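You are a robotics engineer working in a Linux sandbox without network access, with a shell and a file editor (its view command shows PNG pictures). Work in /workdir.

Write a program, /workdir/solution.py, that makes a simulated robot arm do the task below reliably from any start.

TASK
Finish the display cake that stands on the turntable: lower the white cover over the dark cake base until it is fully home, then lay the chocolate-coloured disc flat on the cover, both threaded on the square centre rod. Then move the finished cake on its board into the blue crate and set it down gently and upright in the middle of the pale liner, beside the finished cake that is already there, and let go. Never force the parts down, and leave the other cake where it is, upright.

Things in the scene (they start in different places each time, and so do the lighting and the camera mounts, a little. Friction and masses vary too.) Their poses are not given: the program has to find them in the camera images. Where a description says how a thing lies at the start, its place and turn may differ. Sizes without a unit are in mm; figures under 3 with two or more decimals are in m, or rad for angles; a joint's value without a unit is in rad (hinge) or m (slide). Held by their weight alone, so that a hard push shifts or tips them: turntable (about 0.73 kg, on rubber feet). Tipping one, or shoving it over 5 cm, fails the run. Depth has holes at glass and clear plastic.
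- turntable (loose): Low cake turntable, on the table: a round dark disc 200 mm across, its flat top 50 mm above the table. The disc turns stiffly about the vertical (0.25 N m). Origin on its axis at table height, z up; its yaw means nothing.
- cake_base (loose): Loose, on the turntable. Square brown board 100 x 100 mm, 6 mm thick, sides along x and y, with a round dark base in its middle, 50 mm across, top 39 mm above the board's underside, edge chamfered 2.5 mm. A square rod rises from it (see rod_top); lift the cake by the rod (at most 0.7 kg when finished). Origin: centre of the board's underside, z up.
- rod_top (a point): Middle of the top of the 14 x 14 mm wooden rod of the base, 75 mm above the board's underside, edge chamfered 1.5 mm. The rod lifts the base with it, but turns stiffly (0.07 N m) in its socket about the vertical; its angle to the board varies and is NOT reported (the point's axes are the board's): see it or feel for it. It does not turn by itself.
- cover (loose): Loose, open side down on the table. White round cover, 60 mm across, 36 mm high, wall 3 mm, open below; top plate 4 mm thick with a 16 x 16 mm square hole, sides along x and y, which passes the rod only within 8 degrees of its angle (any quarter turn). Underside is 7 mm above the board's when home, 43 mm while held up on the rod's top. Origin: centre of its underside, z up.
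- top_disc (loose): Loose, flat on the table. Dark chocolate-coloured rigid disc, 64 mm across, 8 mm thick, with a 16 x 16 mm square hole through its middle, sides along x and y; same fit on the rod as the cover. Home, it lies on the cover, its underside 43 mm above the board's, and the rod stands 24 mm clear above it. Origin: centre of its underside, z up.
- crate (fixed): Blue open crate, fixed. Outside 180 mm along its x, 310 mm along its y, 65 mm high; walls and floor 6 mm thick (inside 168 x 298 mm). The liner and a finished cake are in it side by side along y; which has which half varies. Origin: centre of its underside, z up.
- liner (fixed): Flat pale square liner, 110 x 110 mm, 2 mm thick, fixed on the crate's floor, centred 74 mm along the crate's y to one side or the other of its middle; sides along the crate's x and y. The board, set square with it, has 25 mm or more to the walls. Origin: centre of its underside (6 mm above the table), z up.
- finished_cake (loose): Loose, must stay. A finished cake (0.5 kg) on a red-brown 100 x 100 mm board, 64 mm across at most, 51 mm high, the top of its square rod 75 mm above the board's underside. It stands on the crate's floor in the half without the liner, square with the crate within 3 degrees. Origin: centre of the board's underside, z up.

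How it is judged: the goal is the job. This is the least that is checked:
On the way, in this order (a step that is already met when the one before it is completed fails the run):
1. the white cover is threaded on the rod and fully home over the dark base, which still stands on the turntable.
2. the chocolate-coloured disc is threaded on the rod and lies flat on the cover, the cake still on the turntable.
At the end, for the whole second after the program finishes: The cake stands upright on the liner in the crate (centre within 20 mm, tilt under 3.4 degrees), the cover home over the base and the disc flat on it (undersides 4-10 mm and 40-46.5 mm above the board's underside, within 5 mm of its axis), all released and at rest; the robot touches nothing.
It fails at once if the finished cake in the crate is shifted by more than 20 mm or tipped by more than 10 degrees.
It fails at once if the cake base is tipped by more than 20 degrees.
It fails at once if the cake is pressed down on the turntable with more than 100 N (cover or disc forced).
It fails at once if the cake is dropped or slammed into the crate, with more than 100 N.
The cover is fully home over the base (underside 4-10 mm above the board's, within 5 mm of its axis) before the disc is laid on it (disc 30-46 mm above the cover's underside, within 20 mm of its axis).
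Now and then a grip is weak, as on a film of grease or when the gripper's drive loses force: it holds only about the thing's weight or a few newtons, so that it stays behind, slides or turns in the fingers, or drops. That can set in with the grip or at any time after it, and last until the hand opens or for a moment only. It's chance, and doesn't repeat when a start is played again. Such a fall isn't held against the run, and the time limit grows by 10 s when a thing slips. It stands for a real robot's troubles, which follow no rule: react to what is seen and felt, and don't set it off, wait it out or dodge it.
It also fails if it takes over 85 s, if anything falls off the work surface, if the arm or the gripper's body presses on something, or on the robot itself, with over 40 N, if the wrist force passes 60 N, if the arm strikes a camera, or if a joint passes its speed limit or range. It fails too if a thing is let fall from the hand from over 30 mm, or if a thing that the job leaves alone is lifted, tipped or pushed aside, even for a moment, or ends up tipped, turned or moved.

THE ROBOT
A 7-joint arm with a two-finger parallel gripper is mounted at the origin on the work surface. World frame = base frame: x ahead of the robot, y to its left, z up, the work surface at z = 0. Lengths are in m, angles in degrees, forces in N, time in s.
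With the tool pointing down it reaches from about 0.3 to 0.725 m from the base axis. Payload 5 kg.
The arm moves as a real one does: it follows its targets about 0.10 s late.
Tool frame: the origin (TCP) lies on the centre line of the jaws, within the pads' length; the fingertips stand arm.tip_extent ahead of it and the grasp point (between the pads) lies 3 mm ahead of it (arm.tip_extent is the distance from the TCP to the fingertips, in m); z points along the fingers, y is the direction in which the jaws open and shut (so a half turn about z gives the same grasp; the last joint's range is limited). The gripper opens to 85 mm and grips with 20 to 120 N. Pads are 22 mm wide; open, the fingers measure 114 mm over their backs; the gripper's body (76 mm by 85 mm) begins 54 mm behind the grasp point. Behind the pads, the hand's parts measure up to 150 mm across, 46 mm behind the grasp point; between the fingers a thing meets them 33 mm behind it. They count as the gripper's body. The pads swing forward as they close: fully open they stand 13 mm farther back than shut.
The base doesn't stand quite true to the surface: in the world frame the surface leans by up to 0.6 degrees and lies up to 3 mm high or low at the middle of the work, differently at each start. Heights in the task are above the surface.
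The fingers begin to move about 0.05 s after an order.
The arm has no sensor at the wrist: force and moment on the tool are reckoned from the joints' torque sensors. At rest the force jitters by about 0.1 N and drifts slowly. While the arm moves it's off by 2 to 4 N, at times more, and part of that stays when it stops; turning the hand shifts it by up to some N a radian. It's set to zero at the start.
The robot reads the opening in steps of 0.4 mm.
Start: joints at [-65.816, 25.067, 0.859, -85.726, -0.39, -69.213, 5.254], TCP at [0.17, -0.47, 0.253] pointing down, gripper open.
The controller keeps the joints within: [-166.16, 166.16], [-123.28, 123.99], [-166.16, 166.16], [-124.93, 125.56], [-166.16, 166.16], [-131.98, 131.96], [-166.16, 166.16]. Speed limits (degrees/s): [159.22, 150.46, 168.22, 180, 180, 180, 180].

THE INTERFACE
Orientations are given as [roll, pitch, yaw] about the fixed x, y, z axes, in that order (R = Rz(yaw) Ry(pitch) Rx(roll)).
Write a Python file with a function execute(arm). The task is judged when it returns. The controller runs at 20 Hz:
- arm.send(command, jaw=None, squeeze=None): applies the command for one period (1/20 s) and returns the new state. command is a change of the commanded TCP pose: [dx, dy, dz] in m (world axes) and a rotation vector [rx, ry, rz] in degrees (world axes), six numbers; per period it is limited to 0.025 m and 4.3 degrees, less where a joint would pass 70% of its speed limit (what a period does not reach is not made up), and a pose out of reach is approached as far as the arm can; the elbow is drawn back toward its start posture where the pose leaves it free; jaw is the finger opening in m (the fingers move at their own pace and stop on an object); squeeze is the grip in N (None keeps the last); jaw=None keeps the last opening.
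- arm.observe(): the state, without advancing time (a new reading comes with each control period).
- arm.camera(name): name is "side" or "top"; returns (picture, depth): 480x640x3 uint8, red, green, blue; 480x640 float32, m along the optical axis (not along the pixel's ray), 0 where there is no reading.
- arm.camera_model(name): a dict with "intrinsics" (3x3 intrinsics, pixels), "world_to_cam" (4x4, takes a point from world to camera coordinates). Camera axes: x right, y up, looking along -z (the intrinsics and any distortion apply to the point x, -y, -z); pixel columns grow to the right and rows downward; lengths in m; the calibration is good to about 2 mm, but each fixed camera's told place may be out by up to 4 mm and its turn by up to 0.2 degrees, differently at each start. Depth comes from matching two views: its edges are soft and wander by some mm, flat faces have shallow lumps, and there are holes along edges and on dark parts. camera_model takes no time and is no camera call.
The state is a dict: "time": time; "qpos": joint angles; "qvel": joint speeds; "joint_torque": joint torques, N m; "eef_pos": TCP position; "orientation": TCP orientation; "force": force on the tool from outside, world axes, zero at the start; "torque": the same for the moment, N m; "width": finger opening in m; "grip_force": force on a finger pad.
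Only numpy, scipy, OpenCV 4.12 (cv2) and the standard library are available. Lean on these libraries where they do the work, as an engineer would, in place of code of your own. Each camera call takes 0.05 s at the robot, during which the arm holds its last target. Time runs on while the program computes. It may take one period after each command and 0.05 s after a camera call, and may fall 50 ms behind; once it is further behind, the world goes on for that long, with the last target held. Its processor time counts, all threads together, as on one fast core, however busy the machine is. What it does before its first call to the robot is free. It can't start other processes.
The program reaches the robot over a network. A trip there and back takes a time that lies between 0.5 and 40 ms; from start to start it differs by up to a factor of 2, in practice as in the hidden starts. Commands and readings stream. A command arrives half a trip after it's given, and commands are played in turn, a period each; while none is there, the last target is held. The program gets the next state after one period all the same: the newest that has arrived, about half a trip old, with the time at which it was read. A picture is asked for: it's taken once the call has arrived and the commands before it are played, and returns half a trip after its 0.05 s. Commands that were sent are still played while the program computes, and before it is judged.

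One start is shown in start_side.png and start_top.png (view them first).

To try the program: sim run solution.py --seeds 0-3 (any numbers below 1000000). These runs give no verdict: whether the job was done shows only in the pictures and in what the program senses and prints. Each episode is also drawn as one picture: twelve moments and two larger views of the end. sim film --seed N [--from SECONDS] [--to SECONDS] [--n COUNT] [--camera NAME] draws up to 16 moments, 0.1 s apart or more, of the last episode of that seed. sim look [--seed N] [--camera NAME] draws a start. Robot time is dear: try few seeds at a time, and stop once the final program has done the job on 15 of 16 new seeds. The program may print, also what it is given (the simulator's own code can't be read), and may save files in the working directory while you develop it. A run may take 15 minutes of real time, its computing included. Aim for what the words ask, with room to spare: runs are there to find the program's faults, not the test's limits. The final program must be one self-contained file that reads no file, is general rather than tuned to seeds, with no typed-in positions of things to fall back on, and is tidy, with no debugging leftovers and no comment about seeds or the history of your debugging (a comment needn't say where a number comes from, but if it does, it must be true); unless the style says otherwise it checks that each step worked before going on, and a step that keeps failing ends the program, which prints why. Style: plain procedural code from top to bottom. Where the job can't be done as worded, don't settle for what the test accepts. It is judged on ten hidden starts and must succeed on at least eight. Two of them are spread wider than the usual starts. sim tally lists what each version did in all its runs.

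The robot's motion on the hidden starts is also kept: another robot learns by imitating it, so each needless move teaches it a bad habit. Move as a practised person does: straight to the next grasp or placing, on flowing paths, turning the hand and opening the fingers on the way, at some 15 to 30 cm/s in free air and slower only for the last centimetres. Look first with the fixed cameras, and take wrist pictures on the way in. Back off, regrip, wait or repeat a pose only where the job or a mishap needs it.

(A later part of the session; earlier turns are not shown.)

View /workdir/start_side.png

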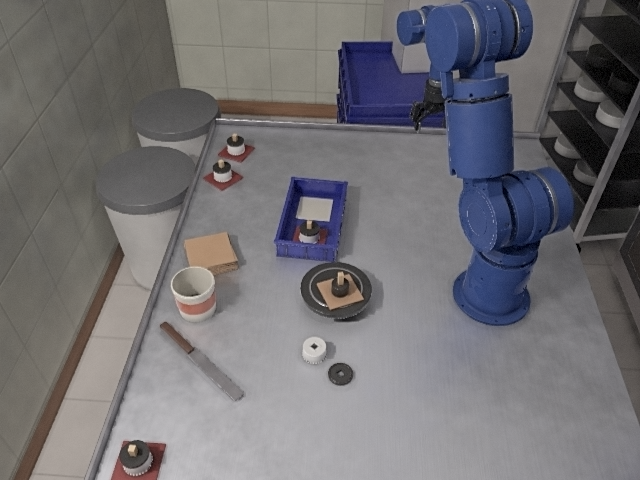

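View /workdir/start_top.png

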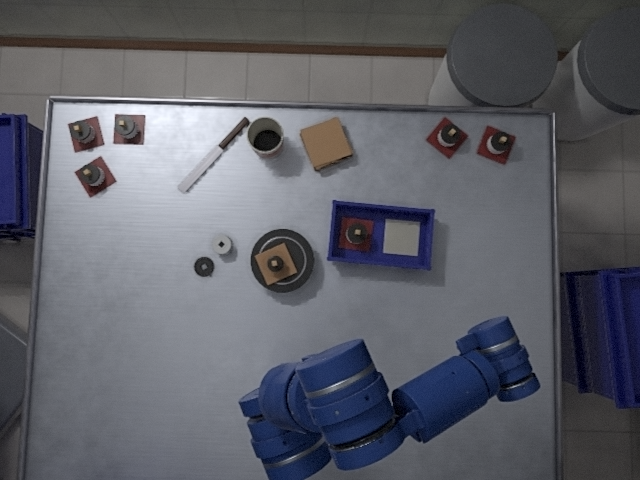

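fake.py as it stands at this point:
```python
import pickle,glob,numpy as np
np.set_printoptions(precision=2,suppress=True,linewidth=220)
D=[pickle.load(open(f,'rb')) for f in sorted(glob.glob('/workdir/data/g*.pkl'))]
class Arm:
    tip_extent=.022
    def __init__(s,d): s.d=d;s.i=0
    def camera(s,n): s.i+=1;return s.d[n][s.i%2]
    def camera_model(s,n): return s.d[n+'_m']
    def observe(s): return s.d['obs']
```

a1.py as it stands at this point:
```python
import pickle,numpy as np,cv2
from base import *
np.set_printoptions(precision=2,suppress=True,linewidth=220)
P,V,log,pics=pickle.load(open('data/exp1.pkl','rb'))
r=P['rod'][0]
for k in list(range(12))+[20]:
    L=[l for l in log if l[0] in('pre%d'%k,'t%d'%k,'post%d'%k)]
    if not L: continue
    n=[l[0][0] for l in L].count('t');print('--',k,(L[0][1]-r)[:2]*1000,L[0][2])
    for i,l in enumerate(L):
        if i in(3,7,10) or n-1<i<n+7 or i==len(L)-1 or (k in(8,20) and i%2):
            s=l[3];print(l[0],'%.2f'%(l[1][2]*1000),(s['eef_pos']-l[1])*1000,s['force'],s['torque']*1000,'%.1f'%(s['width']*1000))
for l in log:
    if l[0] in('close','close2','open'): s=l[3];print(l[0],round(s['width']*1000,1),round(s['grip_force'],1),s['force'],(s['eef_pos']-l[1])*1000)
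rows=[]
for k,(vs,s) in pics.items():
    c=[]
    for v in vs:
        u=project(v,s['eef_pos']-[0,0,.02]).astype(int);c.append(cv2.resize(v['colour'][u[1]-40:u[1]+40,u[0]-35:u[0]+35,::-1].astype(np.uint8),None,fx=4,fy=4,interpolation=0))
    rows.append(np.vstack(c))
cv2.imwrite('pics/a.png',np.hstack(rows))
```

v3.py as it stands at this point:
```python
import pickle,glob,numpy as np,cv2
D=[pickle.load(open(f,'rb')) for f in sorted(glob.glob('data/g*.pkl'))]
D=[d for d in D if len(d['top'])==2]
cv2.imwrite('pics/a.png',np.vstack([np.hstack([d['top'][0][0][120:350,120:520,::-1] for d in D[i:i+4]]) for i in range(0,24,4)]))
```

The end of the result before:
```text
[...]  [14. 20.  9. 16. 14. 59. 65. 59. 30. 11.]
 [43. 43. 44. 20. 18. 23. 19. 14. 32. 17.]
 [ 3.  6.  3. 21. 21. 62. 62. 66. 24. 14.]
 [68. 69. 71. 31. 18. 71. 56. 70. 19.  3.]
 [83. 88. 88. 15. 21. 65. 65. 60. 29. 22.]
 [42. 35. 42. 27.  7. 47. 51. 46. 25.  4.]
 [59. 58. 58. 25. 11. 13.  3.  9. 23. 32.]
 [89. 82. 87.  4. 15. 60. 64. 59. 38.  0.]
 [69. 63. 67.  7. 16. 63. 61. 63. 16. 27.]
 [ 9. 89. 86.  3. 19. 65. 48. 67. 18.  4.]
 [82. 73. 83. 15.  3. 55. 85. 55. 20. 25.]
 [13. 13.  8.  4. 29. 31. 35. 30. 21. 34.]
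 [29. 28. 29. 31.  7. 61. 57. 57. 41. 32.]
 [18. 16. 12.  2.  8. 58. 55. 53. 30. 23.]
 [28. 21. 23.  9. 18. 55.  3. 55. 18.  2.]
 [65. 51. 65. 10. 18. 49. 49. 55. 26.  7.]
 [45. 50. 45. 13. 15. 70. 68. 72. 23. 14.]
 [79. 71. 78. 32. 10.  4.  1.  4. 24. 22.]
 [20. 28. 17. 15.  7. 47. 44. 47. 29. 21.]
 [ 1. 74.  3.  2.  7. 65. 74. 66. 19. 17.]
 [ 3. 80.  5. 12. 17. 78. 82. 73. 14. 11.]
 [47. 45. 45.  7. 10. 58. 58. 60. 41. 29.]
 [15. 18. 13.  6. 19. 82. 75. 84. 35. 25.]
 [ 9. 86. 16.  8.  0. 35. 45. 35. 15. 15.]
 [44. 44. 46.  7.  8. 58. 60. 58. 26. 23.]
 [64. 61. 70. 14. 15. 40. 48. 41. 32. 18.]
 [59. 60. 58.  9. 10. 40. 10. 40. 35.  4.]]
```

```bash
cd /workdir; python3 - <<'E'
import pickle,numpy as np
P,V,log,pics=pickle.load(open('data/exp1.pkl','rb'))
L=[l[3] for l in log if l[0] in('mv','w') or l[0].startswith('pre')]
F=np.array([s['force'] for s in L]);T=np.array([s['torque'] for s in L])
print(np.polyfit(F[:,1],T[:,0],1),np.polyfit(F[:,0],T[:,1],1))
for l in log[:260:20]: s=l[3];print(np.degrees(np.arctan2(l[1][1],l[1][0])).round(),round(l[2]),s['qpos'].round(),s['force'].round(1))
E
cat > solution.py <<'E'
"""Thread the cover and the disc on the cake's rod, then carry the cake into the crate.

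The two fixed cameras locate everything once. The last millimetres are done by touch: where a part
lands on the rod instead of passing it, the point of contact shows which way to move.
Lengths are in m, angles in degrees, forces in N. A part's position is the centre of its underside.
"""
import cv2
import numpy as np
from scipy.ndimage import gaussian_filter
from scipy.optimize import least_squares
from scipy.special import expit, softmax

# The things.
TURNTABLE_TOP = 0.050
BOARD_TOP = 0.006
ROD_TOP = 0.075
ROD_SIDE = 0.014
HOLE_SIDE = 0.016
CRATE_RIM = 0.065
LINER_TOP = 0.008
# home and perched: the part's underside above the board's, fully down and held up on the rod's top.
# tips: the fingertips above the part's underside when it is gripped.
COVER = {"name": "cover", "width": 0.060, "home": 0.007, "perched": 0.043, "tips": 0.017,
         "opening": 0.085, "squeeze": 50}
DISC = {"name": "disc", "width": 0.064, "home": 0.043, "perched": 0.075, "tips": 0.001,
        "opening": 0.080, "squeeze": 90}

# Plan views of the work surface.
CELL = 0.004
GRID = np.dstack(np.meshgrid(np.arange(0.10, 0.86, CELL), np.arange(-0.66, 0.72, CELL), indexing="ij"))
IN_REACH = np.abs(np.linalg.norm(GRID, axis=2) - 0.515) < 0.265
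MIDDLE = np.array([0.5, 0.0])
SUBPIXELS = 6

# Motion and touch.
PERIOD = 0.05
CRUISE = 0.30
ACCELERATION = 0.6
TURN_RATE = 70.0
CREEP = 0.011
TOUCH = 4.0
WRIST_RANGE = 150.0
MOMENT_ORIGIN = 0.172  # the reported moment is about a point this far behind the TCP
ATTEMPTS = 5
UP = np.array([0.0, 0.0, 1.0])


def require(condition, reason):
    if not condition:
        raise RuntimeError(reason)


def quarter(angle):
    """The smallest turn that is equal to `angle` for a square."""
    return (angle + 45) % 90 - 45


def heading(angle):
    return np.array([np.cos(np.radians(angle)), np.sin(np.radians(angle))])


def azimuth(point):
    return np.degrees(np.arctan2(point[1], point[0]))


# ---------------------------------------------------------------- pictures

def snap(arm, name, count=1):
    frames = [arm.camera(name) for _ in range(count)]
    model = arm.camera_model(name)
    colour = sum(frame[0].astype(np.float32) for frame in frames) / count
    return {"name": name, "colour": colour, "grey": cv2.cvtColor(colour, cv2.COLOR_RGB2GRAY),
            "depth": frames[0][1], "eye": np.linalg.inv(model["world_to_cam"])[:3, 3],
            "matrix": model["intrinsics"] @ np.diag([1.0, -1.0, -1.0]) @ model["world_to_cam"][:3]}


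def look(arm):
    """Top and side view, each with the table's slope, heights above the table and balanced colours."""
    views = [snap(arm, name, 2) for name in ("top", "side")]
    rows, cols = np.mgrid[0:480:2, 0:640:2]
    for view in views:
        depth = view["depth"][::2, ::2]
        rays = np.dstack([cols, rows, np.ones_like(cols)]) @ np.linalg.inv(view["matrix"][:, :3]).T
        x, y, z = np.moveaxis(view["eye"] + rays * depth[..., None], 2, 0)
        table = (depth > 0) & (abs(x - MIDDLE[0]) < 0.3) & (abs(y) < 0.55) & (abs(z) < 0.03)
        basis, heights = np.c_[x[table], y[table], np.ones(table.sum())][::3], z[table][::3]
        flat = np.ones(len(heights), bool)
        for _ in range(3):
            plane = np.linalg.lstsq(basis[flat], heights[flat], rcond=None)[0]
            flat = abs(basis @ plane - heights) < 0.013
        view["slope"] = plane[:2]

        valid = (depth > 0).astype(np.float32)
        above = (z - plane[0] * x - plane[1] * y - plane[2]).astype(np.float32) * valid
        above = cv2.blur(above, (3, 3)) / np.maximum(cv2.blur(valid, (3, 3)), 1e-3)
        view["relief"] = cv2.resize(above, (640, 480))

        # Differences between the channels survive glare, which adds white.
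        view["colour"] /= np.median(view["colour"][::2, ::2][table][::10], axis=0)
        red, green, blue = cv2.split(view["colour"])
        view["brown"] = np.maximum(np.minimum(red - blue, 3 * (green - blue)), 0)
    return views


def plan(view, layer, z):
    """One layer of a view, resampled onto GRID at height z."""
    to_world = np.array([[0, CELL, GRID[0, 0, 0]], [CELL, 0, GRID[0, 0, 1]], [0, 0, z], [0, 0, 1]])
    return cv2.warpPerspective(view[layer], view["matrix"] @ to_world, GRID.shape[1::-1],
                               flags=cv2.INTER_LINEAR | cv2.WARP_INVERSE_MAP, borderMode=cv2.BORDER_REPLICATE)


def distance_from(point):
    return np.hypot(GRID[..., 0] - point[0], GRID[..., 1] - point[1])


# ---------------------------------------------------------------- finding things roughly

def radii(half):
    steps = np.arange(-round(half / CELL), round(half / CELL) + 1) * CELL
    return np.hypot(*np.meshgrid(steps, steps))


def match(image, template):
    return np.pad(cv2.matchTemplate(image, np.float32(template), cv2.TM_CCOEFF_NORMED), len(template) // 2)


def hole_score(view, z):
    grey = plan(view, "grey", z + 0.036)
    return match(grey, np.clip(radii(0.020) / 0.006 - 1, 0, 1)) * (grey < 0.88 * cv2.blur(grey, (9, 9)))


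def cover_score(view, z):
    height = cv2.blur(plan(view, "relief", z + 0.036), (7, 7)) - z
    return hole_score(view, z) * (abs(height - 0.034) < 0.018)


def disc_score(view, z):
    r = radii(0.042)
    height = cv2.blur(plan(view, "relief", z + 0.006), (15, 15)) - z
    template = np.clip((r - 0.030) / 0.005, 0, 1) + 0.4 * (r < 0.008)
    return match(plan(view, "grey", z + 0.006), template) * (abs(height - 0.005) < 0.02)


def cake_score(view, z):
    r = radii(0.076)
    template = np.clip((0.066 - r) / 0.02, 0, 1) * np.clip((r - 0.024) / 0.008, 0.15, 1)
    return match(plan(view, "brown", z + BOARD_TOP), template)


def spot(views, score, z, where):
    """The best score for a thing standing at height z, and its rough place in each view."""
    top, side = (score(view, z) for view in views)
    total = (top + cv2.dilate(side, np.ones((13, 13)))) / 2 * where
    best = np.unravel_index(total.argmax(), total.shape)
    near = np.abs(GRID - GRID[best]).max(axis=2) < 6.5 * CELL
    peaks = [GRID[near][scores[near].argmax()] for scores in (top, side)]
    slope = np.mean([view["slope"] for view in views], axis=0)
    return total[best], [np.r_[xy, z + slope @ (xy - MIDDLE)] for xy in peaks]


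def find_rectangle(mask, sides, what):
    """Centre, angle and corners of the patch of a plan mask that comes closest to the given size."""
    contours = cv2.findContours(np.uint8(mask), cv2.RETR_EXTERNAL, cv2.CHAIN_APPROX_SIMPLE)[0]
    boxes = [cv2.minAreaRect(contour) for contour in contours]
    errors = [np.abs(np.sort(box[1]) * CELL - sides).max() for box in boxes]
    require(boxes and min(errors) < 0.04, f"the {what} cannot be found")
    box = boxes[np.argmin(errors)]
    return GRID[0, 0] + np.array(box[0][::-1]) * CELL, -box[2], cv2.boxPoints(box)


def find_liner(top):
    """The liner's centre and the crate's angle."""
    red, green, blue = cv2.split(plan(top, "colour", CRATE_RIM))
    crate = (blue - green > 0.1) & (green - red < 0.2 * (blue - red)) & (plan(top, "relief", CRATE_RIM) < 0.12)
    crate = cv2.morphologyEx(np.uint8(crate), cv2.MORPH_CLOSE, np.ones((3, 3)))
    _, angle, corners = find_rectangle(crate, (0.180, 0.310), "crate")
    inside = cv2.erode(cv2.fillConvexPoly(np.zeros_like(crate), np.int32(corners), 1), np.ones((7, 7))) > 0
    red, green, blue = cv2.split(plan(top, "colour", LINER_TOP))
    pale = inside & (blue - green < 0.05) & (red - green < 0.12 * red)
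    pale = cv2.morphologyEx(np.uint8(pale), cv2.MORPH_OPEN, np.ones((5, 5)))
    return find_rectangle(pale, (0.110, 0.110), "liner")[0], angle


# ---------------------------------------------------------------- measuring things finely
# A model gives, in pixels, the window to compare and the faces to paint in it, far ones first.

def ring(centre, z, radius, sides=24, angle=0.0):
    turn = np.radians(angle + (np.arange(sides) + 0.5) * 360 / sides)
    return centre + np.stack([radius * np.cos(turn), radius * np.sin(turn), np.full(sides, z)], axis=1)


def square(centre, z, side, angle):
    return ring(centre, z, side / np.sqrt(2), 4, angle)


def hull(view, *rings):
    image = np.vstack(rings) @ view["matrix"][:, :3].T + view["matrix"][:, 3]
    return cv2.convexHull(np.float32(image[:, :2] / image[:, 2:]))[:, 0]


def walls(view, low, high, outward):
    """The walls between two squares whose outer (or inner) side faces the camera."""
    faces = [np.array([low[k - 1], low[k], high[k], high[k - 1]]) for k in range(4)]
    return [hull(view, face) for face in faces
            if ((face.mean(axis=0) - low.mean(axis=0))[:2] @ (view["eye"] - face[0])[:2] > 0) == outward]


def hole_model(view, centre, angle, bottom, top):
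    low, high = (square(centre, z, HOLE_SIDE - 0.0007, angle) for z in (bottom, top))
    mouth = hull(view, high)
    if view["name"] == "top":
        faces = [cv2.intersectConvexConvex(mouth, hull(view, low))[1][:, 0]]
    else:
        seen = [cv2.intersectConvexConvex(mouth, wall) for wall in walls(view, low, high, False)]
        faces = [mouth] + [polygon[:, 0] for area, polygon in seen if area > 0.05]
    return hull(view, ring(centre, top, 0.019)), faces


def cover_model(view, centre, angle):
    return hole_model(view, centre, angle, 0.032, 0.036)


def disc_hole_model(view, centre, angle):
    return hole_model(view, centre, angle, 0.0, 0.008)


def disc_model(view, centre, angle):
    low, high = ring(centre, 0.0, 0.032), ring(centre, 0.008, 0.032)
    faces = [hull(view, low, high), hull(view, high)] + disc_hole_model(view, centre, angle)[1]
    return hull(view, ring(centre, 0.0, 0.039), ring(centre, 0.008, 0.039)), faces


def board_model(view, centre, angle):
    low, high = square(centre, 0.0, 0.1, angle), square(centre, BOARD_TOP, 0.1, angle)
    base = hull(view, ring(centre, BOARD_TOP, 0.025), ring(centre, 0.038, 0.025))
    rod = hull(view, ring(centre, 0.039, 0.008), ring(centre, ROD_TOP, 0.008))
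    return hull(view, ring(centre, 0.003, 0.076)), [hull(view, low, high), hull(view, high), base, rod]


def rod_model(view, centre, angle):
    low, high = (square(centre, z, ROD_SIDE - 0.0005, angle) for z in (0.039, ROD_TOP - 0.001))
    window = [ring(centre, 0.039, 0.021)] + [ring(centre, ROD_TOP, 0.014)] * (view["name"] == "top")
    return hull(view, *window), walls(view, low, high, True) + [hull(view, high)]


def misfit(view, layer, model, window, centre, angle):
    """Pixel differences between the picture and the model, each face in the shade that suits best."""
    corner = np.floor(window.min(axis=0)).astype(int) - 2
    size = np.ceil(window.max(axis=0)).astype(int) + 3 - corner
    mask = cv2.fillConvexPoly(np.zeros(size[::-1], np.uint8), np.int32((window - corner) * 16), 1, shift=4) > 0
    seen = cv2.getRectSubPix(view[layer], size, corner + (size - 1) / 2)[mask]
    seen = (seen - seen.mean()) / (seen.std() + 1e-6)

    faces = model(view, centre, angle)[1]
    labels = np.zeros(size[::-1] * SUBPIXELS, np.uint8)
    for label, face in enumerate(faces, 1):
        cv2.fillConvexPoly(labels, np.int32(((face - corner + 0.5) * SUBPIXELS - 0.5) * 16), label, shift=4)
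    shares = cv2.merge([cv2.resize(cv2.compare(labels, label, cv2.CMP_EQ), size, interpolation=cv2.INTER_AREA)
                        for label in range(len(faces) + 1)]).astype(np.float32) / 255
    # The cameras blur and then sharpen.
    shares = cv2.GaussianBlur(shares, (0, 0), 0.5)
    shares = (1.6 * shares - 0.6 * cv2.GaussianBlur(shares, (0, 0), 1.2))[mask]
    basis = np.hstack([shares, shares[:, :1] * (np.argwhere(mask) / size[::-1] - 0.5)])
    return basis @ np.linalg.solve(basis.T @ basis + 0.02 * np.eye(basis.shape[1]), basis.T @ seen) - seen


def fit_place(view, layer, model, centre, angle):
    window = model(view, centre, angle)[0]

    def residual(shift_mm):
        return misfit(view, layer, model, window, centre + np.r_[shift_mm, 0] / 1000, angle)

    def jacobian(shift_mm):
        return np.stack([residual(shift_mm + half) - residual(shift_mm - half) for half in np.eye(2) / 2], axis=1)

    fit = least_squares(residual, np.zeros(2), jacobian, loss="soft_l1", f_scale=0.3, x_scale=3.0,
                        max_nfev=5, ftol=0.005)
    return centre + np.r_[fit.x, 0] / 1000


def fit_angle(views, layer, model, centres):
    """A square's angle, from the phase of the misfit over a quarter turn; the clearer view counts more."""
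    angles = np.arange(0, 90, 11.25)
    vote = 0
    for view, centre in zip(views, centres):
        window = model(view, centre, 0.0)[0]
        costs = [np.sum(misfit(view, layer, model, window, centre, angle) ** 2) + 1e-6 for angle in angles]
        phasor = -np.log(costs) @ np.exp(4j * np.radians(angles))
        vote += phasor * abs(phasor)
    return np.degrees(np.angle(vote)) / 4


def measure(views, layer, place_model, angle_model, centres):
    """The refined place in each view, and the angle."""
    for _ in range(2):
        angle = fit_angle(views, layer, angle_model, centres)
        centres = [fit_place(view, layer, place_model, centre, angle) for view, centre in zip(views, centres)]
    return centres, fit_angle(views, layer, angle_model, centres)


def merge(centres):
    """One place from the two views. The side camera looks along y, so it counts less there."""
    top, side = centres
    return top[:2] + (side - top)[:2] * [0.5, 0.3]


def find_part(views, part, support, where):
    """The cover or disc lying `support` above the table, or None."""
    score, *models = ((cover_score, cover_model, cover_model) if part is COVER
                      else (disc_score, disc_model, disc_hole_model))
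    quality, centres = spot(views, score, support, where)
    if quality < 0.76:
        return None
    centres, angle = measure(views, "grey", *models, centres)
    return {"seen": merge(centres), "support": support, "angle": angle, "perched": False}


def find_cake(views, support):
    quality, centres = spot(views, cake_score, support, IN_REACH)
    require(quality > 0.55, "the cake cannot be found")
    centres, angle = measure(views, "brown", board_model, board_model, centres)
    centres[0] = fit_place(views[0], "grey", rod_model, centres[0], fit_angle(views[:1], "grey", rod_model, centres))
    return {"seen": merge(centres), "side": centres[1], "support": support, "board": angle,
            "rod": fit_angle(views, "grey", rod_model, centres)}


def survey(arm):
    """Everything's place as seen. `bias` (seen minus true) and `level` (the table's height) are learnt later."""
    views = look(arm)
    scene = {"slope": np.mean([view["slope"] for view in views], axis=0), "level": 0.0, "bias": np.zeros(2),
             "relief": plan(views[0], "relief", 0.045), "cake": find_cake(views, TURNTABLE_TOP)}
    scene["liner"], scene["crate"] = find_liner(views[0])
    for part in (COVER, DISC):
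        scene[part["name"]] = find_part(views, part, 0.0, IN_REACH)
        require(scene[part["name"]], f"the {part['name']} cannot be found")
    return scene


def locate(scene, seen, height):
    """The robot's coordinates of a point `height` above the table at a place that the cameras saw."""
    xy = seen - scene["bias"]
    return np.r_[xy, scene["level"] + scene["slope"] @ (xy - MIDDLE) + height]


def cake_point(scene, height):
    return locate(scene, scene["cake"]["seen"], scene["cake"]["support"] + height)


# ---------------------------------------------------------------- moving
# `rig` holds the arm, the commanded pose (the tool always points down) and the latest state.

def step(rig, pos, yaw, jaw=None, squeeze=None):
    rig["state"] = rig["arm"].send([*(pos - rig["pos"]), 0, 0, yaw - rig["yaw"]], jaw=jaw, squeeze=squeeze)
    rig["pos"], rig["yaw"] = np.array(pos), yaw
    return rig["state"]


def dwell(rig, periods, jaw=None, squeeze=None):
    for _ in range(periods):
        step(rig, rig["pos"], rig["yaw"], jaw, squeeze)
    return rig["state"]


def tip_reach(rig, width):
    """From the TCP to the fingertips; the pads swing forward on their links as they close."""
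    def link(opening):
        return np.sqrt(0.0575 ** 2 - (opening / 2 - 0.0055) ** 2)
    return rig["arm"].tip_extent + link(width) - link(0.085)


def dropped(rig):
    return rig["held"] is not None and rig["state"]["width"] < rig["held"] - 0.005


def shift(rig, goal, yaw, seconds):
    """A short straight move."""
    start, start_yaw = rig["pos"], rig["yaw"]
    count = int(np.ceil(max(seconds, 1.6 * abs(yaw - start_yaw) / TURN_RATE) / PERIOD))
    for done in (1 - np.cos(np.pi * np.arange(1, count + 1) / count)) / 2:
        step(rig, start + done * (goal - start), start_yaw + done * (yaw - start_yaw))


def glide(rig, goal, yaw, leave, apex, enter, jaw=None, end_speed=0.0):
    """One flowing move: straight up to height `leave`, round the base in an arch as high as `apex`,
    straight down from height `enter`. The hand turns in the arch. False if the load is lost on the way."""
    start = rig["pos"]
    leave, enter = max(leave, start[2]), max(enter, goal[2])
    apex = max(apex, leave, enter)
    t = np.linspace(0, 1, 150)[1:]
    progress = np.r_[0, 0 * t, t ** 2 / 2, 1 - (1 - t) ** 2 / 2, 1 + 0 * t]
    z = np.r_[start[2], start[2] + (leave - start[2]) * t, apex - (apex - leave) * (1 - t) ** 2,
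              apex - (apex - enter) * t ** 2, enter + (goal[2] - enter) * t]
    radius = np.interp(progress, [0, 1], [np.hypot(*start[:2]), np.hypot(*goal[:2])])
    sweep = np.interp(progress, [0, 1], [azimuth(start), azimuth(goal)])
    path = np.c_[(radius * heading(sweep)).T, z, rig["yaw"] + (yaw - rig["yaw"]) * progress]

    # Time the path, counting a turn as the distance that takes equally long.
    scaled = path * [1, 1, 1, CRUISE / TURN_RATE]
    lengths = np.r_[0, np.cumsum(np.linalg.norm(np.diff(scaled, axis=0), axis=1))]
    s = np.linspace(0, lengths[-1], 300)
    path, scaled = (np.stack([np.interp(s, lengths, column) for column in p.T], axis=1) for p in (path, scaled))
    tangent = np.gradient(scaled, s, axis=0)
    bend = np.linalg.norm(np.gradient(tangent, s, axis=0), axis=1)
    rate = np.maximum(np.linalg.norm(tangent[:, :3], axis=1), abs(tangent[:, 3]))
    squared = np.minimum((CRUISE / rate) ** 2, 2 * ACCELERATION / (bend + 1e-6))
    squared[[0, -1]] = 0, end_speed ** 2
    squared = np.minimum.accumulate(squared - 2 * ACCELERATION * s) + 2 * ACCELERATION * s
    squared = np.minimum.accumulate((squared + ACCELERATION * s)[::-1])[::-1] - ACCELERATION * s
    speed = np.sqrt(np.maximum(squared, 0))
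    times = np.r_[0, np.cumsum(2 * np.diff(s) / (speed[1:] + speed[:-1]))]

    count = int(np.ceil(times[-1] / PERIOD))
    clock, pace = 0.0, 1.0
    while clock < count and pace > 0:
        clock += pace
        pose = [np.interp(times[-1] * clock / count, times, column) for column in path.T]
        step(rig, np.array(pose[:3]), pose[3], jaw)
        if pace < 1 or dropped(rig):
            pace -= 0.2
    return not dropped(rig) and clock >= count


def lower(rig, xy, floor, zones, top_speed):
    """Go down over xy, creeping within the (low, high) zones of height, until something is touched.
    Returns the state from just before the touch; None on reaching `floor` or losing the load."""
    history = [rig["state"]] * 6
    speed = 0.03
    while rig["pos"][2] > floor and not dropped(rig):
        z = rig["pos"][2]
        room = min([max(z - high, 0) for low, high in zones if z > low], default=0)
        speed = min(speed + 0.015, top_speed, CREEP + 6 * room)
        sideways = np.clip(xy - rig["pos"][:2], -0.002, 0.002)
        state = step(rig, rig["pos"] + np.r_[sideways, -speed * PERIOD], rig["yaw"])
        if state["force"][2] - np.median([past["force"][2] for past in history[-6:]]) > TOUCH:
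            return history[-3]
        history.append(state)
    return None


def ease(rig):
    """After a touch, take back the lead that the command has on the arm."""
    touch = rig["state"]["eef_pos"][2]
    step(rig, np.r_[rig["pos"][:2], touch + 0.001], rig["yaw"])
    return touch


def grip(rig, width, squeeze):
    """Close on a thing of the given width. Returns the TCP's position when the pads met it, or None."""
    for _ in range(25):
        state = dwell(rig, 1, max(width - 0.02, 0), squeeze)
        if state["grip_force"] > 5 or state["width"] < width - 0.008:
            break
    settled = dwell(rig, 2)["width"]
    if abs(settled - width) > 0.007:
        return None
    rig["held"] = settled
    return state["eef_pos"]


def release(rig, opening):
    rig["held"] = None
    wanted = min(rig["state"]["width"] + 0.008, opening - 0.002)
    for _ in range(15):
        if dwell(rig, 1, opening)["width"] > wanted:
            break


def step_aside(rig, scene, place):
    """Move the empty arm out of both cameras' view of a place and all that lies left of it, and look."""
    sweep = max(azimuth(place) - 38, -72)
    yaw = np.clip(rig["yaw"], sweep - WRIST_RANGE, sweep + WRIST_RANGE)
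    glide(rig, np.r_[0.48 * heading(sweep), 0.25], yaw, 0.17, 0.25, 0.25, jaw=0.085)
    return look(rig["arm"])


# ---------------------------------------------------------------- the cover and the disc

def wrist_allows(yaw, point):
    return abs(yaw - azimuth(point)) < WRIST_RANGE


def choose_grasp(rig, scene, part, place):
    """The hand's yaw for picking a part up, and the turn that then squares its hole with the rod."""
    offsets = GRID - place["seen"]
    near = (abs(distance_from(place["seen"]) - 0.088) < 0.042) & (scene["relief"] > place["support"] + 0.022)
    half_span = np.where(scene["relief"][near] > place["support"] + 0.06, 0.075, 0.057)
    options = []
    for yaw in np.arange(-220.0, 220.0, 5.0):
        along, across = abs(offsets[near] @ heading(yaw + 90)), abs(offsets[near] @ heading(yaw))
        clearance = np.hypot(np.maximum(along - half_span, 0), np.maximum(across - 0.02, 0)).min(initial=0.025)
        for turn in quarter(scene["cake"]["rod"] - place["angle"]) + np.array([-90, 0, 90]):
            if wrist_allows(yaw, place["seen"]) and wrist_allows(yaw + turn, scene["cake"]["seen"]):
                cost = -8000 * clearance + abs(turn) + 0.1 * abs(yaw - rig["yaw"])
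                if part is COVER:
                    # With the jaws along x the side camera sees the hole between the fingers.
                    cost += 3 * max(abs((yaw + turn) % 180 - 90) - 15, 0)
                    cost += 0.3 * abs(quarter(yaw + turn - scene["cake"]["rod"]))
                else:
                    # Errors cancel best if the disc is laid down the way the cover was.
                    cost += 0.5 * abs((yaw + turn - rig["yaw"] + 90) % 180 - 90)
                    cost += 0.3 * abs(quarter(yaw + turn - scene["cake"]["rod"]))
                options.append((cost, yaw, turn))
    return min(options)[1:]


def pick_part(rig, scene, part, place):
    """Grip a part. Returns how it sits in the hand, or None if the fingers close on nothing."""
    centre = locate(scene, place["seen"], place["support"])
    goal = centre + UP * (part["tips"] + tip_reach(rig, part["width"]))
    rod_top = cake_point(scene, ROD_TOP)[2]
    if place["perched"]:
        yaw, turn = place["yaw"], 0.0
    else:
        yaw, turn = choose_grasp(rig, scene, part, place)
    arch = (rod_top + 0.005, rod_top + 0.07, centre[2] + 0.06)

    if np.hypot(*(goal - rig["pos"])[:2]) < 0.01 and place["perched"]:
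        shift(rig, goal, yaw, 0.6)
    elif part is COVER or place["perched"]:
        glide(rig, goal, yaw, *arch, jaw=part["opening"])
    else:
        # The disc is so thin that the surface under it has to be felt with the fingertips.
        reach = tip_reach(rig, part["opening"])
        expected = centre[2] + reach
        glide(rig, np.r_[centre[:2], expected + 0.016], yaw, *arch, jaw=part["opening"], end_speed=0.05)
        if not lower(rig, centre[:2], expected - 0.012, [(-1, expected + 0.006)], 0.05):
            return None
        error = ease(rig) - expected
        if error > 0.006:
            return None
        centre[2] += error
        if place["support"] == 0:
            scene["level"] += error
        goal[2] += error
        step(rig, goal, yaw)
        for _ in range(10):
            if dwell(rig, 1)["eef_pos"][2] > goal[2] - 0.002:
                break

    tcp = grip(rig, part["width"], part["squeeze"])
    if tcp is None:
        return None
    # The jaws centre the part between them, but not along the pads.
    return {"along": (centre - tcp)[:2] @ heading(yaw), "below": tcp[2] - centre[2], "turn": turn,
            "from": tcp, "yaw": yaw}


def sight_cover(rig, scene, hold):
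    """See the held cover over the rod and learn the cameras' bias from it. False if it is not as expected."""
    dwell(rig, 2)
    view = snap(rig["arm"], "side")
    tcp = rig["arm"].observe()["eef_pos"]
    cake, pads = scene["cake"], heading(rig["yaw"])
    expected = tcp + np.r_[hold["along"] * pads, -hold["below"]] - cake_point(scene, 0) + cake["side"]
    scores = hole_score(view, expected[2]) * (distance_from(expected) < 0.02)
    if scores.max() < 0.6:
        return False
    rough = np.r_[GRID[np.unravel_index(scores.argmax(), scores.shape)], expected[2]]
    error = (fit_place(view, "grey", cover_model, rough, cake["rod"]) - expected)[:2]

    # Unknowns: the bias, and the error in the cover's seen place along the pads.
    effect = np.c_[np.eye(2) - np.outer(pads, heading(hold["yaw"])), pads]
    prior = np.diag([0.003, 0.003, 0.001]) ** 2
    weighted = np.linalg.solve(effect @ prior @ effect.T + np.diag([0.0006, 0.001]) ** 2, error)
    if error @ weighted > 16:
        return False
    correction = prior @ effect.T @ weighted
    scene["bias"] += correction[:2]
    hold["along"] += correction[2] - correction[:2] @ heading(hold["yaw"])
    return True


def contact_point(before, state, below):
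    """The downward load since `before`, and where it acts in a plane `below` the TCP, from the TCP."""
    force = state["force"] - before["force"]
    moment = state["torque"] - before["torque"] + np.cross(UP * (MOMENT_ORIGIN + below), force)
    return force[2], np.array([-moment[1], moment[0]]) / max(force[2], 1.0)


def rod_belief(spread):
    """A grid of the rod's possible offsets (x, y, turn) from where it is expected, and their weights."""
    steps = np.linspace(-0.012, 0.012, 31)
    poses = np.stack(np.meshgrid(steps, steps, np.arange(-45.0, 45.0, 3.0), indexing="ij"), axis=-1)
    shifted = np.sum(poses[..., :2] ** 2, axis=-1) / spread ** 2
    return poses, (1 + shifted / 4) ** -3 * ((1 + (poses[..., 2] / 5) ** 2 / 4) ** -2.5 + 0.002)


def weigh_contact(poses, belief, tried, rod_angle, point):
    """Update the belief after the hole, at offset `tried`, was stopped by the rod at `point` from its centre."""
    corner_angles = rod_angle + poses[..., 2:] + np.array([45, 135, 225, 315])
    corners = (poses[..., :2] - tried[:2])[..., None, :] \
        + ROD_SIDE / np.sqrt(2) * np.moveaxis(heading(corner_angles), 0, -1)
    hole_axes = heading(rod_angle + tried[2] + np.array([0, 90]))
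    overlap = np.abs(corners @ hole_axes).max(axis=-1) - HOLE_SIDE / 2
    stopped = expit((overlap.max(axis=-1) - 0.0007) / 0.0003)
    bearing = np.sum(softmax(overlap / 0.0008, axis=-1)[..., None] * corners, axis=-2)
    agrees = np.exp(-np.sum((bearing - point) ** 2, axis=-1) / (2 * 0.005 ** 2)) + 0.03
    return gaussian_filter(belief * stopped * agrees, 0.4, mode=("constant", "constant", "wrap"))


def thread(rig, scene, part, hold, sure):
    """Lower the held part over the rod. Returns "home", "slid" (in the fingers), "lost" or "blocked"."""
    cake = scene["cake"]
    rod, yaw = cake_point(scene, 0), rig["yaw"]
    entry, home = (rod[2] + part[key] + hold["below"] for key in ("perched", "home"))
    travel, margin = entry - home, 0.006 if sure else 0.025
    poses, belief = rod_belief(0.0015 if sure else 0.003)
    aim = np.zeros(3)
    for _ in range(14):
        offset = hold["along"] * heading(rig["yaw"])
        zones = [(entry - 0.005, entry + margin), (-1, home + margin - 0.001)]
        before = lower(rig, rod[:2] + aim[:2] - offset, home - 0.006, zones, 0.04)
        if before is None:
            return "lost" if dropped(rig) else "slid"
        tcp = rig["state"]["eef_pos"]
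        if tcp[2] < home + margin + 0.002 and tcp[2] < entry - 0.008:
            ease(rig)
            scene["bias"] = cake["seen"] - tcp[:2] - offset
            cake["rod"] += aim[2]
            return "home"
        if tcp[2] < entry - 0.005:
            ease(rig)

        # Give the rod's chamfer a moment to guide the part in.
        loads = [contact_point(before, dwell(rig, 1), hold["below"] + part["perched"] - ROD_TOP) for _ in range(4)]
        if loads[-1][0] < TOUCH / 2 and tcp[2] > entry - 0.005:
            continue
        load, point = max(loads, key=lambda pair: pair[0])
        tried = np.r_[rig["state"]["eef_pos"][:2] + offset - rod[:2], aim[2]]
        belief = weigh_contact(poses, belief, tried, cake["rod"], point - offset)
        chance = gaussian_filter(belief, (1.2, 1.2, 1.5), mode=("constant", "constant", "wrap"))
        aim = poses[np.unravel_index(chance.argmax(), chance.shape)]

        entry, home, margin = tcp[2], tcp[2] - travel, 0.006
        shift(rig, np.r_[rig["pos"][:2], entry + 0.003], rig["yaw"], 0.1)
        offset = hold["along"] * heading(yaw + aim[2])
        shift(rig, np.r_[rod[:2] + aim[:2] - offset, entry + 0.005], yaw + aim[2], 0.3)
    return "blocked"


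def carry_part(rig, scene, part, place, hold):
    """Bring the held part to the rod and thread it. Returns what `thread` does."""
    if place["perched"]:
        shift(rig, rig["pos"] + UP * 0.005, rig["yaw"], 0.3)
        return thread(rig, scene, part, hold, False)
    yaw = rig["yaw"] + hold["turn"]
    over = cake_point(scene, ROD_TOP) + np.r_[-hold["along"] * heading(yaw), hold["below"]]
    arch = (rig["pos"][2] + 0.025, over[2] + 0.04, over[2] + 0.005)
    if part is COVER:
        arrived = glide(rig, over - UP * 0.005, yaw, *arch)
    else:
        arrived = glide(rig, over + UP * 0.014, yaw, *arch, end_speed=0.04)
    if not arrived:
        return "fell"
    return thread(rig, scene, part, hold, part is DISC or sight_cover(rig, scene, hold))


def put_back(rig, scene, hold):
    """Set a badly held part down where it was picked up."""
    rig["held"] = None
    clear = cake_point(scene, ROD_TOP)[2] + hold["below"] + 0.02
    glide(rig, hold["from"] + UP * 0.035, hold["yaw"], clear, clear + 0.02, hold["from"][2] + 0.06, end_speed=0.02)
    if lower(rig, hold["from"][:2], hold["from"][2] - 0.002, [(-1, hold["from"][2] + 0.02)], 0.02):
        ease(rig)


def perched_place(rig, scene, part):
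    cake = scene["cake"]
    yaw = np.clip(rig["yaw"], azimuth(cake["seen"]) - WRIST_RANGE, azimuth(cake["seen"]) + WRIST_RANGE)
    return {"seen": cake["seen"], "support": cake["support"] + part["perched"], "perched": True, "yaw": yaw}


def find_again(rig, scene, part):
    """Look for a part that got away: on the table, on the turntable, or on the rod."""
    cake = scene["cake"]
    views = step_aside(rig, scene, cake["seen"])
    scene["relief"] = plan(views[0], "relief", 0.045)
    seen = find_cake(views, TURNTABLE_TOP)
    cake.update(seen, rod=cake["rod"] + quarter(seen["board"] - cake["board"]))
    distance = distance_from(cake["seen"])
    place = find_part(views, part, 0.0, IN_REACH & (distance > 0.09) & (distance_from(scene["liner"]) > 0.06)) \
        or find_part(views, part, TURNTABLE_TOP + BOARD_TOP / 2, (distance > 0.045) & (distance < 0.12))
    if place:
        return place
    middle = plan(views[0], "grey", TURNTABLE_TOP + 0.06)[abs(distance - 0.018) < 0.005]
    board = plan(views[0], "grey", TURNTABLE_TOP + BOARD_TOP)[abs(distance - 0.043) < 0.004]
    require((np.median(middle) > 0.9 * np.median(board)) == (part is COVER),
            f"the {part['name']} got away and cannot be found")
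    return perched_place(rig, scene, part)


def fit_part(rig, scene, part):
    """Get the cover or the disc home on the rod, and let go of it."""
    place = scene[part["name"]]
    for _ in range(ATTEMPTS):
        hold = pick_part(rig, scene, part, place)
        outcome = carry_part(rig, scene, part, place, hold) if hold else "missed"
        if outcome == "blocked" or (outcome == "fell" and dwell(rig, 8)["grip_force"] > 5):
            require(not place["perched"], f"the {part['name']} does not go down the rod")
            put_back(rig, scene, hold)
        release(rig, DISC["opening"])
        if outcome == "home":
            return
        print(f"{part['name']}: {outcome}")
        rod_was_bare = place["perched"] and not hold
        place = perched_place(rig, scene, part) if outcome == "slid" else find_again(rig, scene, part)
        if rod_was_bare and place["perched"]:
            return  # It is on the cake but not up on the rod's top, so it has slid home.
    raise RuntimeError(f"the {part['name']} could not be fitted in {ATTEMPTS} attempts")


# ---------------------------------------------------------------- the cake

def choose_rod_grasp(rig, scene):
    """The hand's yaw for gripping two flats of the rod, and the turn that squares the board with the crate."""
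    cake, quarters = scene["cake"], np.arange(-180, 181, 90)
    options = [(abs(yaw - rig["yaw"]) + 0.5 * abs(turn), yaw, turn)
               for yaw in rig["yaw"] + quarter(cake["rod"] - rig["yaw"]) + quarters
               for turn in quarter(scene["crate"] - cake["board"]) + quarters
               if wrist_allows(yaw, cake["seen"]) and wrist_allows(yaw + turn, scene["liner"])]
    return min(options)[1:]


def carry_cake(rig, scene):
    """Lift the cake by its rod and stand it on the liner. False if it slips out on the way."""
    yaw, turn = choose_rod_grasp(rig, scene)
    goal = cake_point(scene, DISC["home"] + 0.011 + tip_reach(rig, ROD_SIDE))
    if np.hypot(*(goal - rig["pos"])[:2]) < 0.015:
        shift(rig, goal, yaw, 0.4)
    else:
        glide(rig, goal, yaw, 0.17, 0.22, goal[2] + 0.06, jaw=0.05)
    tcp = grip(rig, ROD_SIDE, 100)
    if tcp is None:
        return False

    # Heights leave room for the rod to have slid down the whole length of the grip.
    below = tcp[2] - cake_point(scene, 0)[2]
    rest = locate(scene, scene["liner"], LINER_TOP + below)
    leave = tcp[2] + 0.015 if scene["cake"]["support"] == TURNTABLE_TOP else rest[2] + 0.08
    if not glide(rig, rest + UP * 0.028, yaw + turn, leave, rest[2] + 0.115, rest[2] + 0.065, end_speed=0.03):
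        return False
    if lower(rig, rest[:2], rest[2] - 0.006, [(-1, rest[2] + 0.004)], 0.022):
        ease(rig)
    return not dropped(rig)


def deliver_cake(rig, scene):
    for _ in range(ATTEMPTS):
        delivered = carry_cake(rig, scene)
        release(rig, 0.05)
        if delivered:
            shift(rig, rig["pos"] + UP * 0.07, rig["yaw"], 0.6)
            return
        print("cake: slipped")
        views = step_aside(rig, scene, scene["liner"])
        rough = spot(views, cake_score, 0.03, IN_REACH)[1][0]
        height = np.median(plan(views[0], "relief", 0.03)[abs(distance_from(rough) - 0.043) < 0.005])
        scene["cake"] = find_cake(views, TURNTABLE_TOP if height > 0.038 else LINER_TOP / 2)
        if np.linalg.norm(scene["cake"]["seen"] - scene["liner"]) < 0.01:
            return
    raise RuntimeError(f"the cake could not be carried in {ATTEMPTS} attempts")


def execute(arm):
    state = arm.observe()
    rig = {"arm": arm, "state": state, "pos": np.array(state["eef_pos"]), "yaw": state["orientation"][2],
           "held": None}
    try:
        scene = survey(arm)
        fit_part(rig, scene, COVER)
        fit_part(rig, scene, DISC)
        deliver_cake(rig, scene)
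        print("The finished cake stands on the liner.")
    except RuntimeError as reason:
        print(f"Stopped: {reason}.")
E
cat > t7.py <<'E'
from fake import *
from solution import *
import time,solution
cv2.setNumThreads(1)
T=[]
for d in D:
    t=time.time()
    try: s=survey(Arm(d))
    except RuntimeError as e: print('FAIL',e);continue
    t=time.time()-t
    rig={'yaw':-70.}
    g=choose_grasp(rig,s,COVER,s['cover']);rig['yaw']=sum(g);g2=choose_grasp(rig,s,DISC,s['disc']);rig['yaw']=sum(g2)
    print('%.2f'%t,s['cake']['seen'],s['liner'],np.array([s['crate']%90,s['cake']['board']%90,s['cake']['rod']%90,s['cover']['angle']%90,s['disc']['angle']%90]).round(),np.array([*g,*g2,*choose_rod_grasp(rig,s)]).round())
    v=snap(Arm(d),'top');im=cv2.resize(plan(v,'colour',.02)[...,::-1].astype(np.uint8),None,fx=1.5,fy=1.5)
    px=lambda p:tuple(((p-GRID[0,0])/CELL*1.5+.25)[::-1].round().astype(int))
    cv2.polylines(im,[np.array([px(p[:2]) for p in square(np.r_[s['liner'],0],0,.1,s['crate'])])],True,(0,255,0))
    cv2.polylines(im,[np.array([px(p[:2]) for p in square(np.r_[s['cake']['seen'],0],0,.1,s['cake']['board'])])],True,(0,255,0))
    for n,y in(('cover',g[0]),('disc',g2[0])):cv2.line(im,px(s[n]['seen']+.057*heading(y+90)),px(s[n]['seen']-.057*heading(y+90)),(0,0,255),2)
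    T.append(im[70:250,60:450])
while len(T)%4:T.append(T[0]*0)
cv2.imwrite('pics/a.png',np.vstack([np.hstack(T[i:i+4]) for i in range(0,len(T),4)]))
E
OMP_NUM_THREADS=1 python3 t7.py
```

View /workdir/pics/a.png

```text
[ 0.16819647 -0.01558737] [-0.17435099 -0.02913107]
-70.0 -70 [-66.  25.   1. -86.  -0. -69.   5.] [0. 0. 0.]
-51.0 -45 [ -52.   15.    3. -101.   -1.  -65.    1.] [-2.8  0.4 -1.8]
-12.0 -4 [ -22.    9.   15. -108.   -3.  -63.    2.] [-4.2 -0.8 -1. ]
1.0 13 [  -7.   16.   16. -100.   -5.  -65.   -1.] [-6.4 -2.3 -0.5]
8.0 61 [ -2.  28.  21. -90. -11. -65. -33.] [-6.1 -6.3 -0.6]
15.0 120 [  2.  48.  32. -66. -24. -72. -83.] [-1.7 -7.5 -2.1]
16.0 134 [   7.   57.   30.  -53.  -26.  -75. -103.] [-1.  -7.6  0.2]
16.0 134 [  10.   62.   24.  -54.  -22.  -68. -104.] [ 1.3 -7.5 -2. ]
16.0 134 [  11.   55.   23.  -43.  -19.  -84. -107.] [-0.7 -8.8 -0.4]
3.0 109 [   6.   38.    7.  -77.   -4.  -66. -100.] [-2.  -9.1 -2.4]
-10.0 90 [ -2.  29.  -4. -95.   2. -56. -97.] [-4.  -7.8 -2.9]
-10.0 90 [ -3.  32.  -3. -97.   2. -51. -97.] [-3.3 -7.8 -2.4]
-10.0 90 [ -3.  33.  -3. -97.   2. -50. -97.] [-3.7 -7.8 -1.4]
3.15 [ 0.61 -0.01] [ 0.45 -0.46] [ 0. 56. 42. 26. 46.] [-90.  16. -70.  -4. -48.  34.]
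2.95 [ 0.6  -0.07] [ 0.49 -0.42] [ 9.  3. 20. 57. 66.] [ -40.  -37. -120.   44.  -70.    5.]
2.57 [ 0.65 -0.09] [ 0.47 -0.29] [82. 57. 71. 69. 72.] [-100.    2. -100.   -2. -109.   25.]
3.03 [0.58 0.01] [ 0.54 -0.45] [84. 71. 28. 24. 37.] [-80.   5. -65.  -9. -62.  12.]
3.05 [0.63 0.09] [ 0.43 -0.11] [ 2. 15. 28.  0. 78.] [-105.   28. -110.   40.  -62.  -13.]
2.42 [0.63 0.09] [ 0.62 -0.33] [86. 46. 59.  2. 16.] [ -70.  -33.  -60.  -47. -121.   40.]
2.35 [ 0.68 -0.08] [ 0.57 -0.43] [86. 38. 21. 26. 43.] [-70.  -5. -50. -22. -69. -42.]
2.77 [ 0.64 -0.03] [ 0.44 -0.25] [ 7.  5. 62.  8.  5.] [ -65.  -36.  -70.  -33. -118.    2.]
2.68 [0.57 0.07] [ 0.62 -0.31] [ 2. 75. 71. 86. 69.] [ -85.  -16. -105.    2. -109.   17.]
2.97 [0.59 0.11] [ 0.6  -0.31] [84. 62. 65. 65. 86.] [ -70.    0.  -50.  -22. -115.   22.]
2.48 [ 0.54 -0.07] [ 0.5  -0.29] [ 6. 82. 46. 83. 41.] [ -65.  -37. -110.    5. -134.   14.]
2.54 [ 0.47 -0.08] [ 0.45 -0.32] [84.  5. 16. 58. 58.] [-35. -43. -35. -42. -74. -12.]
2.54 [0.43 0.03] [ 0.59 -0.33] [ 0. 82. 60. 22. 83.] [-130.   38.  -70.  -23. -120.    8.]
2.69 [0.49 0.02] [ 0.53 -0.2 ] [87. 78. 63. 66. 64.] [-100.   -3. -105.   -1. -117.    9.]
2.59 [0.56 0.03] [ 0.42 -0.29] [84. 13. 63. 75. 90.] [ -90.  -12.  -80.  -27. -117.  -19.]
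2.69 [ 0.47 -0.09] [ 0.47 -0.33] [ 6. 21. 57. 36. 80.] [-125.   20.  -85.  -24. -123.  -15.]
2.79 [0.54 0.05] [ 0.44 -0.46] [89. 61. 33. 68. 12.] [-40. -36. -95.  20. -57.  28.]
2.47 [0.66 0.07] [ 0.43 -0.34] [ 6. 41. 60. 25. 29.] [ 40.  35.  35.  31.  60. -34.]
2.65 [0.55 0.03] [ 0.52 -0.35] [ 6. 61. 55. 89. 16.] [ -70.  -34. -130.   39. -125.   35.]
3.06 [ 0.54 -0.01] [ 0.44 -0.43] [83. 86. 55. 14. 22.] [-55. -49.  40.  33.  55.  -2.]
2.82 [0.63 0.03] [ 0.41 -0.44] [83. 41. 50. 24. 54.] [-130.   26. -100.   -4. -130.   42.]
2.86 [0.6  0.08] [ 0.58 -0.3 ] [84. 32. 68. 44. 47.] [-125.   24. -120.   22. -112.  -38.]
2.99 [0.45 0.12] [ 0.57 -0.41] [ 8. 71.  4. 41. 77.] [ -50.  -36. -105.   17.  -86.   27.]
2.32 [0.47 0.05] [ 0.58 -0.25] [ 2. 14. 46. 71. 21.] [ -80.  -24. -120.   25. -134.  -12.]
2.56 [0.5  0.06] [ 0.5  -0.25] [87.  2. 66. 87. 76.] [ -80.  -21.  -90.  -10. -114.   -5.]
2.84 [ 0.43 -0.09] [ 0.48 -0.47] [ 2. 65. 74. 45. 85.] [-120.   29.  -80.  -12. -106.   27.]
2.26 [ 0.46 -0.02] [ 0.59 -0.3 ] [86. 57. 57. 12. 46.] [ -60.  -45. -115.   12. -123.   29.]
2.86 [0.52 0.1 ] [ 0.63 -0.26] [ 8. 47. 78. 87. 18.] [ -90.   -9.  -70.  -30. -102.  -39.]
2.66 [0.48 0.12] [ 0.52 -0.23] [86. 79. 44. 87. 10.] [40. 47. 50. 34. 44.  7.]
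2.56 [ 0.58 -0.01] [ 0.52 -0.24] [84. 32. 59. 30. 44.] [-110.   30.  -95.   15. -121.  -38.]
2.33 [0.6  0.13] [ 0.61 -0.26] [83. 23. 42. 64. 62.] [-55. -22. -55. -21. -48. -30.]
2.63 [0.55 0.09] [ 0.58 -0.11] [88. 85. 40. 68. 59.] [-50. -28. -60. -19. -50.   3.]
```

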